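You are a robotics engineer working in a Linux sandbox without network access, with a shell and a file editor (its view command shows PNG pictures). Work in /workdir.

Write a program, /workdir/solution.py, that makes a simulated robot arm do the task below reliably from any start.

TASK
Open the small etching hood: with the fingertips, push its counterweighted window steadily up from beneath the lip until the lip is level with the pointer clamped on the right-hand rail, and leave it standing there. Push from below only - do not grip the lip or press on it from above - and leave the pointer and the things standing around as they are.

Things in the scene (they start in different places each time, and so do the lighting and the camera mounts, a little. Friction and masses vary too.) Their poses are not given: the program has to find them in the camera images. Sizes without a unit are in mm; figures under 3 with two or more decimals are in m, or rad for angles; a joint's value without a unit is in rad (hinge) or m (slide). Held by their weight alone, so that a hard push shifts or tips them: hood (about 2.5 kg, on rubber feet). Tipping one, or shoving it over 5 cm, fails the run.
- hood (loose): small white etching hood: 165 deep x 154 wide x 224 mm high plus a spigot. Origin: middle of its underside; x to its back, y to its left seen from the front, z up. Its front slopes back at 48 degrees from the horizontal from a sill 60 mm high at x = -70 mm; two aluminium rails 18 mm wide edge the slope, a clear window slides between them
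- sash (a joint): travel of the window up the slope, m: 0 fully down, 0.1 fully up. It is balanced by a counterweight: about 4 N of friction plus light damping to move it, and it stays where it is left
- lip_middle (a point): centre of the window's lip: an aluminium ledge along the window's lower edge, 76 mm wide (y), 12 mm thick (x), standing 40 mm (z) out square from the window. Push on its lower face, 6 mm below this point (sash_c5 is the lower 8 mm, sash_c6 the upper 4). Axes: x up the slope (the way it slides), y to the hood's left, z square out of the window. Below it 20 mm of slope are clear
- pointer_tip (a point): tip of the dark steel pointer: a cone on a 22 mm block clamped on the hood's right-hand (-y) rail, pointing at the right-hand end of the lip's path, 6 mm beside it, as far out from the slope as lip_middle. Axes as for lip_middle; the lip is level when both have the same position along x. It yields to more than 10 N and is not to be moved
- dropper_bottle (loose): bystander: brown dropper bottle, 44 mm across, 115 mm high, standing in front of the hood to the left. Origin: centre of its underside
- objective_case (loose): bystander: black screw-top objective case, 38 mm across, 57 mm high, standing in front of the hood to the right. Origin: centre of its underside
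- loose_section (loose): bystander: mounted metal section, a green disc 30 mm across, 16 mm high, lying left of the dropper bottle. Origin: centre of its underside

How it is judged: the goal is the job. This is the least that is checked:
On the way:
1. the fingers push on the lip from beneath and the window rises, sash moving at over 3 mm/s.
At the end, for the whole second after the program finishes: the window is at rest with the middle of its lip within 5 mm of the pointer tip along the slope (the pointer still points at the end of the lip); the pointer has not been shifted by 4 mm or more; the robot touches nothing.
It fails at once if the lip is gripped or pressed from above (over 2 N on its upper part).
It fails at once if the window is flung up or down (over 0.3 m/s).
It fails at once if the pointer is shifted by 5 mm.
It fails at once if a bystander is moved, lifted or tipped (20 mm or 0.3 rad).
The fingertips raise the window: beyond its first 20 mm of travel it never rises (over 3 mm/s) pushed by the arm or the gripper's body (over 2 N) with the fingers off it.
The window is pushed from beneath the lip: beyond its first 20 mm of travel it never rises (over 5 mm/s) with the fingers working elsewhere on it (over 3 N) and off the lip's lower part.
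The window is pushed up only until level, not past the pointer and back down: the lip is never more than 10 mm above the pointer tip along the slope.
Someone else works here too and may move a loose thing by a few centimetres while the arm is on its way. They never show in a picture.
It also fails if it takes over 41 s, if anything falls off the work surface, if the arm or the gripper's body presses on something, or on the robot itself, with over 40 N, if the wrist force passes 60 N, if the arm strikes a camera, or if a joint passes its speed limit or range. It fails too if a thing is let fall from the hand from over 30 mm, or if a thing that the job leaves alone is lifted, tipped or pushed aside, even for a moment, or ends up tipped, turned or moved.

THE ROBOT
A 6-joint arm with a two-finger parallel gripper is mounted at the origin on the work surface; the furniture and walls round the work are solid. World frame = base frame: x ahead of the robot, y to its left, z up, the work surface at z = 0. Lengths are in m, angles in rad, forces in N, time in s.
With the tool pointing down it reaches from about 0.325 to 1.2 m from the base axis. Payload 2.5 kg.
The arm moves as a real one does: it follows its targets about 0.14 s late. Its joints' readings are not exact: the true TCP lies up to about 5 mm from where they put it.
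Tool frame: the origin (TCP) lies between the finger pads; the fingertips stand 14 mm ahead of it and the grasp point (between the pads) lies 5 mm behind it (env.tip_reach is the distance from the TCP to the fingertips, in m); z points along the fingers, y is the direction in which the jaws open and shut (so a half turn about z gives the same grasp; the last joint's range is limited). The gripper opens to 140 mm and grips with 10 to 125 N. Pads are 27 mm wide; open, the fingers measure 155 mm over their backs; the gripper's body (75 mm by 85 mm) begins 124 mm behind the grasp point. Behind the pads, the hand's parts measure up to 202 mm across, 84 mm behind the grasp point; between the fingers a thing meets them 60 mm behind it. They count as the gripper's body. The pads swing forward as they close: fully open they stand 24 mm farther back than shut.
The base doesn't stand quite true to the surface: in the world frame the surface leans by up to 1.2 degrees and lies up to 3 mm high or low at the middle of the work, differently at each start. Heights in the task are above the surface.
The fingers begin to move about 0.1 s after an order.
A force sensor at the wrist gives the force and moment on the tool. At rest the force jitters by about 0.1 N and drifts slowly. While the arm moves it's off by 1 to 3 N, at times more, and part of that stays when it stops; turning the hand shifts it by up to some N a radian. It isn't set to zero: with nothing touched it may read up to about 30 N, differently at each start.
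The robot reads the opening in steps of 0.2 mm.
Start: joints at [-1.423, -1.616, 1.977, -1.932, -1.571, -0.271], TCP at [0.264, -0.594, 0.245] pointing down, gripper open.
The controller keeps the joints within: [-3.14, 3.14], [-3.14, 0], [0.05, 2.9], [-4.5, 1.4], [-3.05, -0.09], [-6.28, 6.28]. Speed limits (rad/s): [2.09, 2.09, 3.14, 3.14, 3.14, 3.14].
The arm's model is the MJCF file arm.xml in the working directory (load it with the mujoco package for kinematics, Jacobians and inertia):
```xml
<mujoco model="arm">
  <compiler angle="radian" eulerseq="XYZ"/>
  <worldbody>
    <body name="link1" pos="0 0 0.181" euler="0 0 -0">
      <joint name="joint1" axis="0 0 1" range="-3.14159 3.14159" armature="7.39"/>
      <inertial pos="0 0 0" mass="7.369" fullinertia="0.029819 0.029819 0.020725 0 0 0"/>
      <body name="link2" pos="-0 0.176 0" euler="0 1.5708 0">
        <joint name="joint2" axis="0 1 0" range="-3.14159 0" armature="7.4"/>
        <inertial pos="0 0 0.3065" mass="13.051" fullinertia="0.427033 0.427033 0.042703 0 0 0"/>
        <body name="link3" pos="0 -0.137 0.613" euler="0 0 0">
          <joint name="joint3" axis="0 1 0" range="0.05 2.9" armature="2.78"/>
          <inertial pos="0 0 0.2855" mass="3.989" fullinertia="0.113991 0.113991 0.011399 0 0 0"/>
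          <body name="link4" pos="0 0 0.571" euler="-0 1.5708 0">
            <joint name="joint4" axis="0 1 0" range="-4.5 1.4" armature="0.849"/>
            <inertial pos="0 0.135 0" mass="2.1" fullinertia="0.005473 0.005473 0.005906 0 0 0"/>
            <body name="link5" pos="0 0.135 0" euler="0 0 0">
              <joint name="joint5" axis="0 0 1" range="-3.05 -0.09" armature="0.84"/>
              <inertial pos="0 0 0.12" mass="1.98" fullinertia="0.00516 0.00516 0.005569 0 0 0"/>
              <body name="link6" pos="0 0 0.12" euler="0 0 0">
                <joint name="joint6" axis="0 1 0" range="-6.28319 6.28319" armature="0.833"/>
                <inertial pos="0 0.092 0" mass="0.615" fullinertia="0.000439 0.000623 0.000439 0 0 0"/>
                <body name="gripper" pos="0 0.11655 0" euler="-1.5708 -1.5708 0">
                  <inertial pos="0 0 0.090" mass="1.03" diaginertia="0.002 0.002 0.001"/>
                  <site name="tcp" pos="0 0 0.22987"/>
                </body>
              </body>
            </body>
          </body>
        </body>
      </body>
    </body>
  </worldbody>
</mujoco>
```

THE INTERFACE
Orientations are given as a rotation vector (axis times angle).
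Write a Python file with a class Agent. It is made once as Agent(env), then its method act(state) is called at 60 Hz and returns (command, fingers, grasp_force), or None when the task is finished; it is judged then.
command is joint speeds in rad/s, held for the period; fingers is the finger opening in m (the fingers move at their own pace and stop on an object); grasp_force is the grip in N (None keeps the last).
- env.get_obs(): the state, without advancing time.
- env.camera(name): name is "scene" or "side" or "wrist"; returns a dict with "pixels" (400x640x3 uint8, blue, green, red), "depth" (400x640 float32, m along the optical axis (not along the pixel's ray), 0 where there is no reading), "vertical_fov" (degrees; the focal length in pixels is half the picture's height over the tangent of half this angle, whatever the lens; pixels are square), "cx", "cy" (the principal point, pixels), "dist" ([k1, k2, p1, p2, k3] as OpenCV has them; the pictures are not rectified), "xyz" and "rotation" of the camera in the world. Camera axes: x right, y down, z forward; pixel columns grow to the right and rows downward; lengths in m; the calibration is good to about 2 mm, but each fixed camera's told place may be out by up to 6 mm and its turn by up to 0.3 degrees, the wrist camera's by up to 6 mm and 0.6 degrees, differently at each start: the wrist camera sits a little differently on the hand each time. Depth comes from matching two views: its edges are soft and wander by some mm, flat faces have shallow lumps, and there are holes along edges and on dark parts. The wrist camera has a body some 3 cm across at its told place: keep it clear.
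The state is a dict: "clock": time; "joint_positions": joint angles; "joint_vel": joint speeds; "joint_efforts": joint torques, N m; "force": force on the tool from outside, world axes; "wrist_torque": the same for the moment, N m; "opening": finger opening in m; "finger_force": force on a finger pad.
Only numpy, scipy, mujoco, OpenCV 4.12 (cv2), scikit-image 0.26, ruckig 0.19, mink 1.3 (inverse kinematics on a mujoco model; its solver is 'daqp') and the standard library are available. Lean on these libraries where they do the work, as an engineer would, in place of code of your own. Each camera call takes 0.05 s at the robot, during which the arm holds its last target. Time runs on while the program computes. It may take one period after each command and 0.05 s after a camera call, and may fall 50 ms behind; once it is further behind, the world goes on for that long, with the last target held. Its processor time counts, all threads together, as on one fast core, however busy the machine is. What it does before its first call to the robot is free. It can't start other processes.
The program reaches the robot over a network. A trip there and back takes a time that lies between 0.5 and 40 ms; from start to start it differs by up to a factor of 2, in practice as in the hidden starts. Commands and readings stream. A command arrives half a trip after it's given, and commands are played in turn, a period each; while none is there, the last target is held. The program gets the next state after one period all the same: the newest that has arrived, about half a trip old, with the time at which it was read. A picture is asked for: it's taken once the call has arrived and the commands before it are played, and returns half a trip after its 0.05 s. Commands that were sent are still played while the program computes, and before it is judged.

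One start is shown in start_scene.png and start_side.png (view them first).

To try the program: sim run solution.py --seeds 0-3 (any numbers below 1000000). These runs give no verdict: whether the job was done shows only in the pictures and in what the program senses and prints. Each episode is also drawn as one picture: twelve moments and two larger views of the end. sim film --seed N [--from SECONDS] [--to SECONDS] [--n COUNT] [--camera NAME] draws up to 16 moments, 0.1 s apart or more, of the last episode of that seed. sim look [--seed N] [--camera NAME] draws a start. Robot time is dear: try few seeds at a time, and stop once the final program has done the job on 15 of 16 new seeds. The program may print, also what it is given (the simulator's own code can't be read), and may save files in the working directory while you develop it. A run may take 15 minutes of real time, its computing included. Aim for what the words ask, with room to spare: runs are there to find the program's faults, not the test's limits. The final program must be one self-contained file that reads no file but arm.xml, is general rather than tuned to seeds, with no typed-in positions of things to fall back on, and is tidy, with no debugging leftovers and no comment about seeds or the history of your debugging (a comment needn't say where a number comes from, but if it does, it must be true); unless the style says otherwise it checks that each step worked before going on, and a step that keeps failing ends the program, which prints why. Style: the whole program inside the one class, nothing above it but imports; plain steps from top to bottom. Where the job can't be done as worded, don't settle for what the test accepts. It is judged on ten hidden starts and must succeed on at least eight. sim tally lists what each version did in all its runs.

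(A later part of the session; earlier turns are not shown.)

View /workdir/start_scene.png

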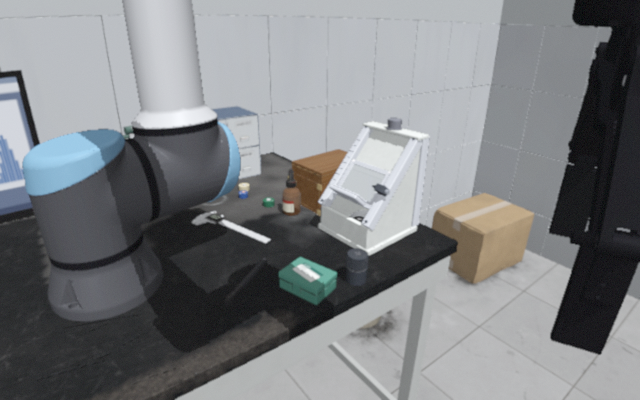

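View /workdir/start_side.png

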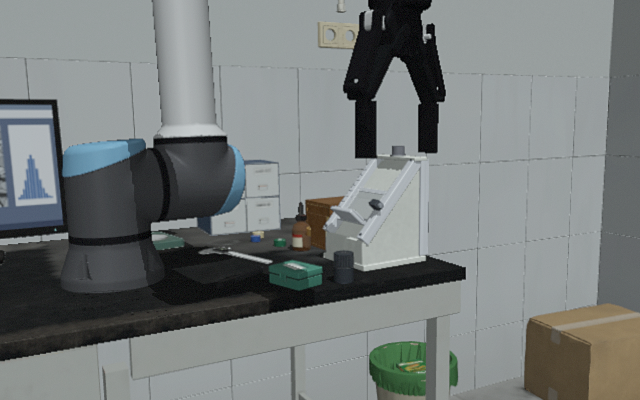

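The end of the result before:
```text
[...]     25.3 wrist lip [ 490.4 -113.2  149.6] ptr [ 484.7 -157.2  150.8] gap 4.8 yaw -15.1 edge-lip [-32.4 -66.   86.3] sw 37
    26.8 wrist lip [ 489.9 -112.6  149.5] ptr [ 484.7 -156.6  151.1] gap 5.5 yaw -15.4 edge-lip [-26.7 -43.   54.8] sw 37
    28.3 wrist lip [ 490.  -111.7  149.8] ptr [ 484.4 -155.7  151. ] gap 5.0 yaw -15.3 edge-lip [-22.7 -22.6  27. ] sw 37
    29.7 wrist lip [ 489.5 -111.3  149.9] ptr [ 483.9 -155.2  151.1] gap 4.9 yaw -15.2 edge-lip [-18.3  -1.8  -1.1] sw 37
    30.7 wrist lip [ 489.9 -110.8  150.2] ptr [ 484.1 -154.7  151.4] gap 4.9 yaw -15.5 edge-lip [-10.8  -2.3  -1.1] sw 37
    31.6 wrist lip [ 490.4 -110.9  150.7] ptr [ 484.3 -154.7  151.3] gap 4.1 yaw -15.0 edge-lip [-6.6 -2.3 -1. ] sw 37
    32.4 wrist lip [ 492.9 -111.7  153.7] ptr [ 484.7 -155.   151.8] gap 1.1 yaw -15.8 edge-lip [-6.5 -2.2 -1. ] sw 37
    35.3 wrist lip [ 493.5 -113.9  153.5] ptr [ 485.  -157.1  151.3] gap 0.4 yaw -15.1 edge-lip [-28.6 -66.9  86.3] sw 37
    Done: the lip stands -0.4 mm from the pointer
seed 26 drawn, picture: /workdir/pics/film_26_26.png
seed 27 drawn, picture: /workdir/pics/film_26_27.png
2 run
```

```bash
cd /workdir; sed -n 1,215p solution.py; sim run solution.py --seeds 100-115 | cut -c1-170 | grep -v printed:
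```

```text
import itertools

import cv2
import mink
import mujoco
import numpy as np
import ruckig
from scipy.spatial import cKDTree
from scipy.spatial.transform import Rotation


class Agent:
    """Pushes the hood's window up from beneath its lip until the lip is level with the pointer.

    The hood is described in its slope frame: origin at the middle of the sill's top edge,
    x up the slope, y to the hood's left, z square out of the window. Lengths are in m.
    """

    DT = 1 / 60

    # The hood.
    SLOPE = np.radians(48)
    SILL_HEIGHT = 0.060
    LIP_THICKNESS = 0.012
    LIP_TOP_Z = 0.044
    POINTER_LENGTH = 0.016
    POINTER_TOP_Z = 0.030

    # The push.
    PAD_WIDTH = 0.027
    TILT = np.radians(7)                          # fingers lean up the slope, so only their tips touch
    SWINGS = np.radians(np.arange(25, 56, 2.5))   # hand swung to the right, away from the shoulder
    CONTACT_Z = 0.026                             # where the tips meet the lip's lower face
    ENTRY_GAP = 0.013                             # tips go in this far below the lip
    STANDOFF = 0.11                               # tips wait this far back along the fingers
    FIRST_SHORTFALL = 0.010                       # covers the wrist camera's mounting error
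    PUSH_SPEED = 0.02
    LEVEL = 0.0015                                # pushing stops when the lip is this near
    ACCEPTED = 0.003                              # largest gap accepted at the last look
    BUMP_FORCE = 8.0
    JAM_FORCE = 15.0

    # The arm. Turning the base further left or leaning further back nears the furniture behind it.
    JOINT_LOW = np.array([-2.3, -2.1, 0.2, -4.3, -2.9, -6.1])
    JOINT_HIGH = np.array([-1.1, -0.2, 2.82, 1.2, -0.25, 6.1])
    JOINT_SPEED = 1.9
    SELF_CLEARANCES = (0.04, 0.022)               # wrist to shoulder: preferred, then least accepted

    def __init__(self, env):
        self.env = env
        self.build_arm()
        self.build_hood_surface()
        self.rays = {}
        self.script = self.run()

    def act(self, state):
        self.state = state
        try:
            return next(self.script), 0.0, 20.0
        except StopIteration:
            return None
        except RuntimeError as reason:
            print(f"Stopped: {reason}")
            return None

    # ---------------------------------------------------------------- the job

    def run(self):
        """Yields one joint speed command per period. The fingers stay shut throughout."""
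        self.target = np.array(self.state["joint_positions"])
        hood = yield from self.look(("scene", "side"), need_pointer=False)
        hood = yield from self.line_up(hood)
        for _ in range(3):
            if hood["gap"] <= self.ACCEPTED:
                break
            try:
                yield from self.slide_under_lip(hood)
                yield from self.push_until_level(hood)
            except RuntimeError as reason:
                print(f"Backing off: {reason}")
            yield from self.withdraw(hood)
            hood = yield from self.look(("wrist",))
            if hood["gap"] > self.ACCEPTED:
                hood = yield from self.line_up(hood)
        if abs(hood["gap"]) > self.ACCEPTED:
            raise RuntimeError(f"the lip is left {-hood['gap'] * 1000:+.1f} mm from the pointer")
        print(f"Done: the lip stands {-hood['gap'] * 1000:+.1f} mm from the pointer")

    def line_up(self, hood):
        """Waits in front of the lip, moving again until a fresh look finds the hood as expected."""
        for _ in range(4):
            self.attitude = self.choose_attitude(hood)
            waiting_point = self.entry_point(hood, self.attitude) - self.STANDOFF * self.attitude[:, 2]
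            yield from self.move_line(waiting_point, 0.18, 2 * self.JAM_FORCE)
            expected, hood = hood, (yield from self.look(("wrist",)))
            if self.state["opening"] < 0.003 and not self.has_moved(expected, hood, 0.004):
                return hood
        raise RuntimeError("could not line up shut fingers with the lip")

    def slide_under_lip(self, hood):
        """Brings the fingertips in below the lip in stages, checking that the hood is still there."""
        entry = self.entry_point(hood, self.attitude)
        for remaining in (0.07, 0.035, 0.0):
            yield from self.move_line(entry - remaining * self.attitude[:, 2], 0.05, self.BUMP_FORCE)
            seen = yield from self.look(("wrist",), need_pointer=False)
            if self.has_moved(hood, seen, 0.007):
                raise RuntimeError("the hood was moved")

    def push_until_level(self, hood):
        """One long stroke that stops short of the pointer, then the rest as the camera measures it."""
        stroke = self.ENTRY_GAP + hood["gap"] - self.FIRST_SHORTFALL
        for _ in range(6):
            goal = self.tcp_pose(self.target)[0] + stroke * hood["axes"][:, 0]
            yield from self.move_line(goal, self.PUSH_SPEED, self.JAM_FORCE)
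            seen = yield from self.look(("wrist",))
            if np.linalg.norm(seen["pointer"] - hood["pointer"]) > 0.01:
                raise RuntimeError("the hood was moved")
            if seen["gap"] < self.LEVEL:
                return
            stroke = min(seen["gap"], 2 * self.FIRST_SHORTFALL)
        raise RuntimeError("the window does not follow the fingers")

    def withdraw(self, hood):
        """Drops away from the lip, then backs out along the fingers to the waiting distance."""
        upslope, _, outward = hood["axes"].T
        backward = -self.attitude[:, 2]
        below = self.tcp_pose(self.target)[0] - 0.008 * upslope
        already_out = (below - self.entry_point(hood, self.attitude)) @ outward / (backward @ outward)
        yield from self.move_line(below, 0.03, 2 * self.JAM_FORCE)
        yield from self.move_line(below + (self.STANDOFF - already_out) * backward, 0.1, 2 * self.JAM_FORCE)

    @staticmethod
    def has_moved(before, after, tolerance):
        turn = Rotation.from_matrix(after["axes"] @ before["axes"].T).magnitude()
        return np.linalg.norm(after["lip"] - before["lip"]) > tolerance or turn > 0.05

    # ---------------------------------------------------------------- planning

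    def hand_attitude(self, hood, swing):
        """Fingers point into the slope, their edge and the wrist camera facing up it."""
        return hood["axes"] @ Rotation.from_euler("XY", [np.pi + swing, self.TILT]).as_matrix()

    def entry_point(self, hood, attitude):
        """TCP position that puts the fingertips' upper edge just below the lip's lower face."""
        edge = hood["lip"] - (self.LIP_THICKNESS / 2 + self.ENTRY_GAP) * hood["axes"][:, 0]
        return edge - attitude @ [self.PAD_WIDTH / 2, 0, self.env.tip_reach]

    def choose_attitude(self, hood):
        """The least swung attitude in which the arm has room for the whole push."""
        for clearance, swing in itertools.product(self.SELF_CLEARANCES, self.SWINGS):
            attitude = self.hand_attitude(hood, swing)
            entry = self.entry_point(hood, attitude)
            top = entry + (self.ENTRY_GAP + hood["gap"]) * hood["axes"][:, 0]
            back = self.STANDOFF * attitude[:, 2]
            if all(self.has_room(point, attitude, clearance) for point in (entry - back, entry, top, top - back)):
                return attitude
        raise RuntimeError("the arm has no room to get under the lip")

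    def build_arm(self):
        """Loads the arm and wraps the parts that could meet each other in capsules."""
        spec = mujoco.MjSpec.from_file("arm.xml")
        capsules = [("link1", [0, 0, -0.18, 0, 0, 0.02], 0.095),
                    ("link1", [0, 0, 0, 0, 0.206, 0], 0.09),
                    ("link2", [0, 0, 0, 0, 0, 0.613], 0.06),
                    ("link4", [0, -0.03, 0, 0, 0.135, 0], 0.06),
                    ("link5", [0, 0, -0.06, 0, 0, 0.12], 0.055),
                    ("link6", [0, -0.06, 0, 0, 0.2, 0], 0.055)]
        for body, ends, radius in capsules:
            spec.body(body).add_geom(type=mujoco.mjtGeom.mjGEOM_CAPSULE, fromto=ends, size=[radius, 0, 0])
        self.model = spec.compile()
        self.arm = mink.Configuration(self.model)
        self.tcp_task = mink.FrameTask("tcp", "site", position_cost=1.0, orientation_cost=0.3, lm_damping=0.1)

    def has_room(self, position, attitude, clearance):
        """Whether the arm reaches the pose within its joint bounds, its wrist clear of its shoulder."""
        joints = self.solve_ik(position, attitude, self.target)
        if joints is None or np.any(joints < self.JOINT_LOW) or np.any(joints > self.JOINT_HIGH):
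            return False
        return all(mujoco.mj_geomDistance(self.model, self.arm.data, shoulder, wrist, 1.0, None) > clearance
                   for shoulder, wrist in itertools.product(range(3), range(3, 6)))

    def tcp_pose(self, joints):
        self.arm.update(joints)
        site = self.arm.data.site("tcp")
        return site.xpos.copy(), site.xmat.reshape(3, 3).copy()

    def solve_ik(self, position, attitude, joints):
        """Joints near the given ones that put the TCP at the pose, or None."""
        self.arm.update(joints)
        self.tcp_task.set_target(mink.SE3.from_rotation_and_translation(mink.SO3.from_matrix(attitude), position))
        for _ in range(60):
            self.arm.integrate_inplace(mink.solve_ik(self.arm, [self.tcp_task], 1.0, "daqp", damping=1e-6), 1.0)
            if np.linalg.norm(self.tcp_task.compute_error(self.arm)) < 2e-5:
                return self.arm.q
        return None

    # ---------------------------------------------------------------- moving

    def move_line(self, goal, speed, force_limit):
        """Moves the TCP straight to the goal and the chosen attitude; gives up if it meets too much force."""
        start, attitude = self.tcp_pose(self.target)
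        turn = Rotation.from_matrix(self.attitude @ attitude.T).as_rotvec()
        length = max(np.linalg.norm(goal - start), 0.25 * np.linalg.norm(turn), 1e-6)
        force_at_rest = np.array(self.state["force"])
        load = np.zeros(3)
        for share in self.profile(length, speed):
            load += 0.4 * (self.state["force"] - force_at_rest - load)
            if np.linalg.norm(load) > force_limit:
                yield from self.settle()
                raise RuntimeError(f"the hand met over {force_limit:.0f} N")
            joints = self.solve_ik(start + share * (goal - start),
                                   Rotation.from_rotvec(share * turn).as_matrix() @ attitude, self.target)
            if joints is None or np.abs(joints - self.target).max() > self.JOINT_SPEED * self.DT:
                raise RuntimeError("the arm cannot follow the straight path")
            speeds = (joints - self.target) / self.DT
seed 100: ran (20.42 s, 0.06 s of it while the program computed)
  peaks (forces smoothed over 0.04 s; joint_speed as a share of its limit): {'wrist_N': 6.66, 'joint_speed': 0.31}
    Done: the lip stands +1.2 mm from the pointer
seed 101: ran (17.29 s, 0.1 s of it while the program computed)
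  peaks (forces smoothed over 0.04 s; joint_speed as a share of its limit): {'wrist_N': 4.83, 'joint_speed': 0.33}
    Done: the lip stands -0.2 mm from the pointer
seed 102: ran (19.08 s, 0.11 s of it while the program computed)
  peaks (forces smoothed over 0.04 s; joint_speed as a share of its limit): {'wrist_N': 5.56, 'joint_speed': 0.33}
    Done: the lip stands -1.7 mm from the pointer
seed 103: ran (17.14 s, 0.1 s of it while the program computed)
  peaks (forces smoothed over 0.04 s; joint_speed as a share of its limit): {'wrist_N': 4.67, 'joint_speed': 0.3}
    Done: the lip stands -0.8 mm from the pointer
seed 104: ran (18.07 s)
  peaks (forces smoothed over 0.04 s; joint_speed as a share of its limit): {'wrist_N': 5.74, 'joint_speed': 0.34}
    Done: the lip stands -0.6 mm from the pointer
seed 105: ran (18.52 s)
  peaks (forces smoothed over 0.04 s; joint_speed as a share of its limit): {'wrist_N': 6.34, 'joint_speed': 0.32}
    Done: the lip stands -0.7 mm from the pointer
seed 106: ran (15.55 s)
  peaks (forces smoothed over 0.04 s; joint_speed as a share of its limit): {'wrist_N': 4.37, 'joint_speed': 0.3}
    Done: the lip stands -1.0 mm from the pointer
seed 107: ran (16.85 s, 0.11 s of it while the program computed)
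  peaks (forces smoothed over 0.04 s; joint_speed as a share of its limit): {'wrist_N': 6.41, 'joint_speed': 0.32}
    Done: the lip stands -1.1 mm from the pointer
seed 108: ran (16.5 s)
  peaks (forces smoothed over 0.04 s; joint_speed as a share of its limit): {'wrist_N': 4.42, 'joint_speed': 0.35}
    Done: the lip stands +0.3 mm from the pointer
seed 109: ran (17.86 s)
  peaks (forces smoothed over 0.04 s; joint_speed as a share of its limit): {'wrist_N': 6.04, 'joint_speed': 0.32}
    Done: the lip stands -0.2 mm from the pointer
seed 110: ran (19.04 s)
  peaks (forces smoothed over 0.04 s; joint_speed as a share of its limit): {'wrist_N': 6.53, 'joint_speed': 0.34}
    Done: the lip stands -1.5 mm from the pointer
seed 111: ran (19.34 s, 0.05 s of it while the program computed)
  peaks (forces smoothed over 0.04 s; joint_speed as a share of its limit): {'wrist_N': 6.27, 'joint_speed': 0.32}
    Done: the lip stands -1.0 mm from the pointer
seed 112: ran (16.36 s, 0.05 s of it while the program computed)
  peaks (forces smoothed over 0.04 s; joint_speed as a share of its limit): {'wrist_N': 5.23, 'joint_speed': 0.33}
    Done: the lip stands -0.2 mm from the pointer
seed 113: ran (18.57 s)
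  peaks (forces smoothed over 0.04 s; joint_speed as a share of its limit): {'wrist_N': 6.09, 'joint_speed': 0.33}
    Done: the lip stands -0.5 mm from the pointer
seed 114: ran (18.27 s)
  peaks (forces smoothed over 0.04 s; joint_speed as a share of its limit): {'wrist_N': 6.57, 'joint_speed': 0.3}
    Done: the lip stands +0.5 mm from the pointer
seed 115: ran (16.67 s, 0.05 s of it while the program computed)
  peaks (forces smoothed over 0.04 s; joint_speed as a share of its limit): {'wrist_N': 6.14, 'joint_speed': 0.33}
    Done: the lip stands -0.8 mm from the pointer
seed 100 drawn, picture: /workdir/pics/film_42_100.png
seed 101 drawn, picture: /workdir/pics/film_42_101.png
seed 102 drawn, picture: /workdir/pics/film_42_102.png
seed 103 drawn, picture: /workdir/pics/film_42_103.png
seed 104 drawn, picture: /workdir/pics/film_42_104.png
seed 105 drawn, picture: /workdir/pics/film_42_105.png
seed 106 drawn, picture: /workdir/pics/film_42_106.png
seed 107 drawn, picture: /workdir/pics/film_42_107.png
seed 108 drawn, picture: /workdir/pics/film_42_108.png
seed 109 drawn, picture: /workdir/pics/film_42_109.png
seed 110 drawn, picture: /workdir/pics/film_42_110.png
seed 111 drawn, picture: /workdir/pics/film_42_111.png
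seed 112 drawn, picture: /workdir/pics/film_42_112.png
seed 113 drawn, picture: /workdir/pics/film_42_113.png
seed 114 drawn, picture: /workdir/pics/film_42_114.png
seed 115 drawn, picture: /workdir/pics/film_42_115.png
16 run
```

```bash
cd /workdir; python - <<'E'
import cv2,numpy as np
a=[];b=[]
for s in range(100,116):
    im=cv2.imread(f'pics/film_42_{s}.png')
    c=cv2.resize(im[835:925,260:420],None,fx=3,fy=3,interpolation=cv2.INTER_CUBIC);cv2.putText(c,str(s),(5,20),0,.7,(0,0,255),2);a.append(c)
    c=np.hstack([im[70:190,110:230],im[520:640,1010:1130]]);c=cv2.resize(cv2.convertScaleAbs(c,alpha=1.8),None,fx=2,fy=2,interpolation=cv2.INTER_CUBIC);cv2.putText(c,str(s),(5,20),0,.7,(0,0,255),2);b.append(c)
for n,l in(('o',a),('o2',b)): cv2.imwrite(f'dev/{n}.png',np.vstack([np.hstack(l[i:i+4]) for i in range(0,16,4)]))
E
sim tally
```

View /workdir/dev/o.png

View /workdir/dev/o2.png

```text
version 1, dev/grab.py: 3 runs, on seeds 1-3; peak wrist force 0 N, highest fall 0 mm, largest shift of a thing to be left alone 0 mm
version 2, dev/ex.py: 1 runs, on seeds 1; peak wrist force 1 N, highest fall 0 mm, largest shift of a thing to be left alone 0 mm
version 3, dev/ex.py: 1 runs, on seeds 1; peak wrist force 1 N, highest fall 0 mm, largest shift of a thing to be left alone 0 mm
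version 4, dev/grab.py: 10 runs, on seeds 4-13; peak wrist force 0 N, highest fall 0 mm, largest shift of a thing to be left alone 0 mm
version 5, dev/dbg.py: 3 runs, on seeds 1-3; peak wrist force 5 N, highest fall 0 mm, largest shift of a thing to be left alone 0 mm
version 6, dev/dbg.py: 6 runs, on seeds 20-25; peak wrist force 6 N, highest fall 0 mm, largest shift of a thing to be left alone 0 mm
version 7, dev/inj.py: 2 runs, on seeds 26-27; peak wrist force 6 N, highest fall 0 mm, largest shift of a thing to be left alone 0 mm
version 8, solution.py as it stands: 16 runs, on seeds 100-115; peak wrist force 7 N, highest fall 0 mm, largest shift of a thing to be left alone 0 mm
```

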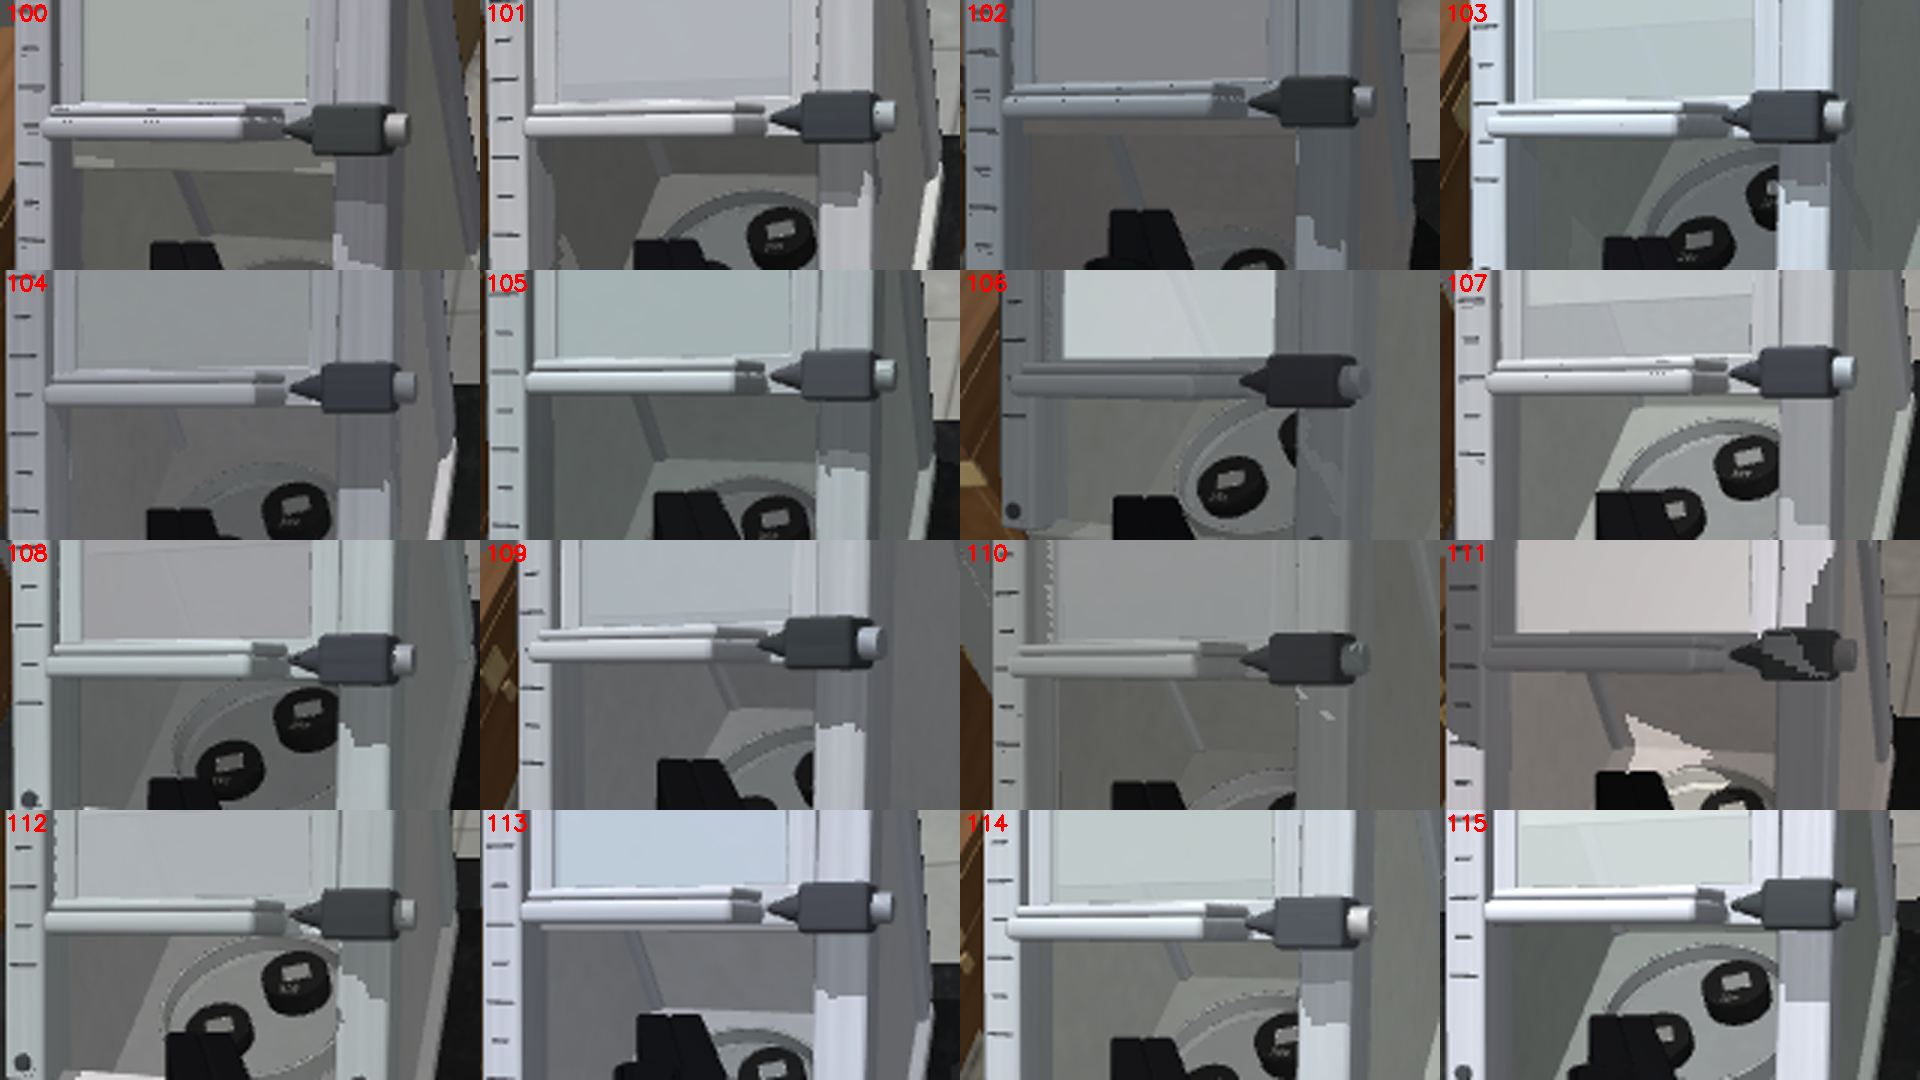

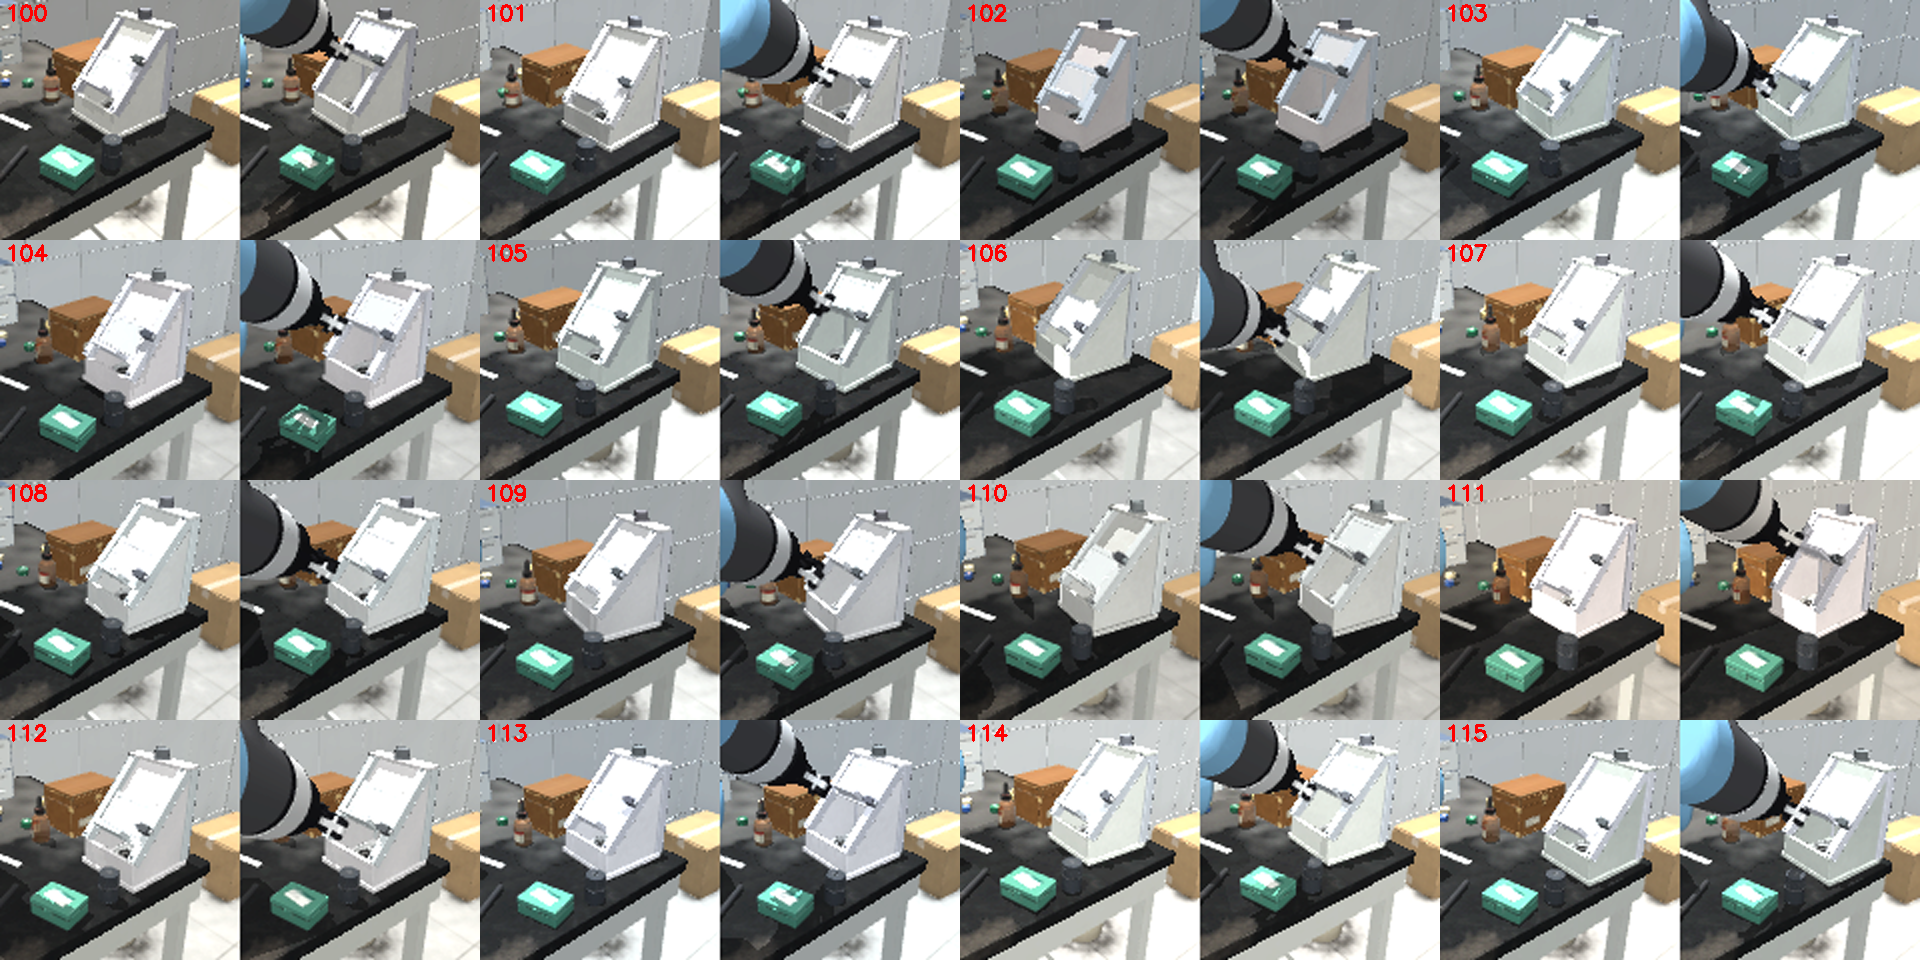

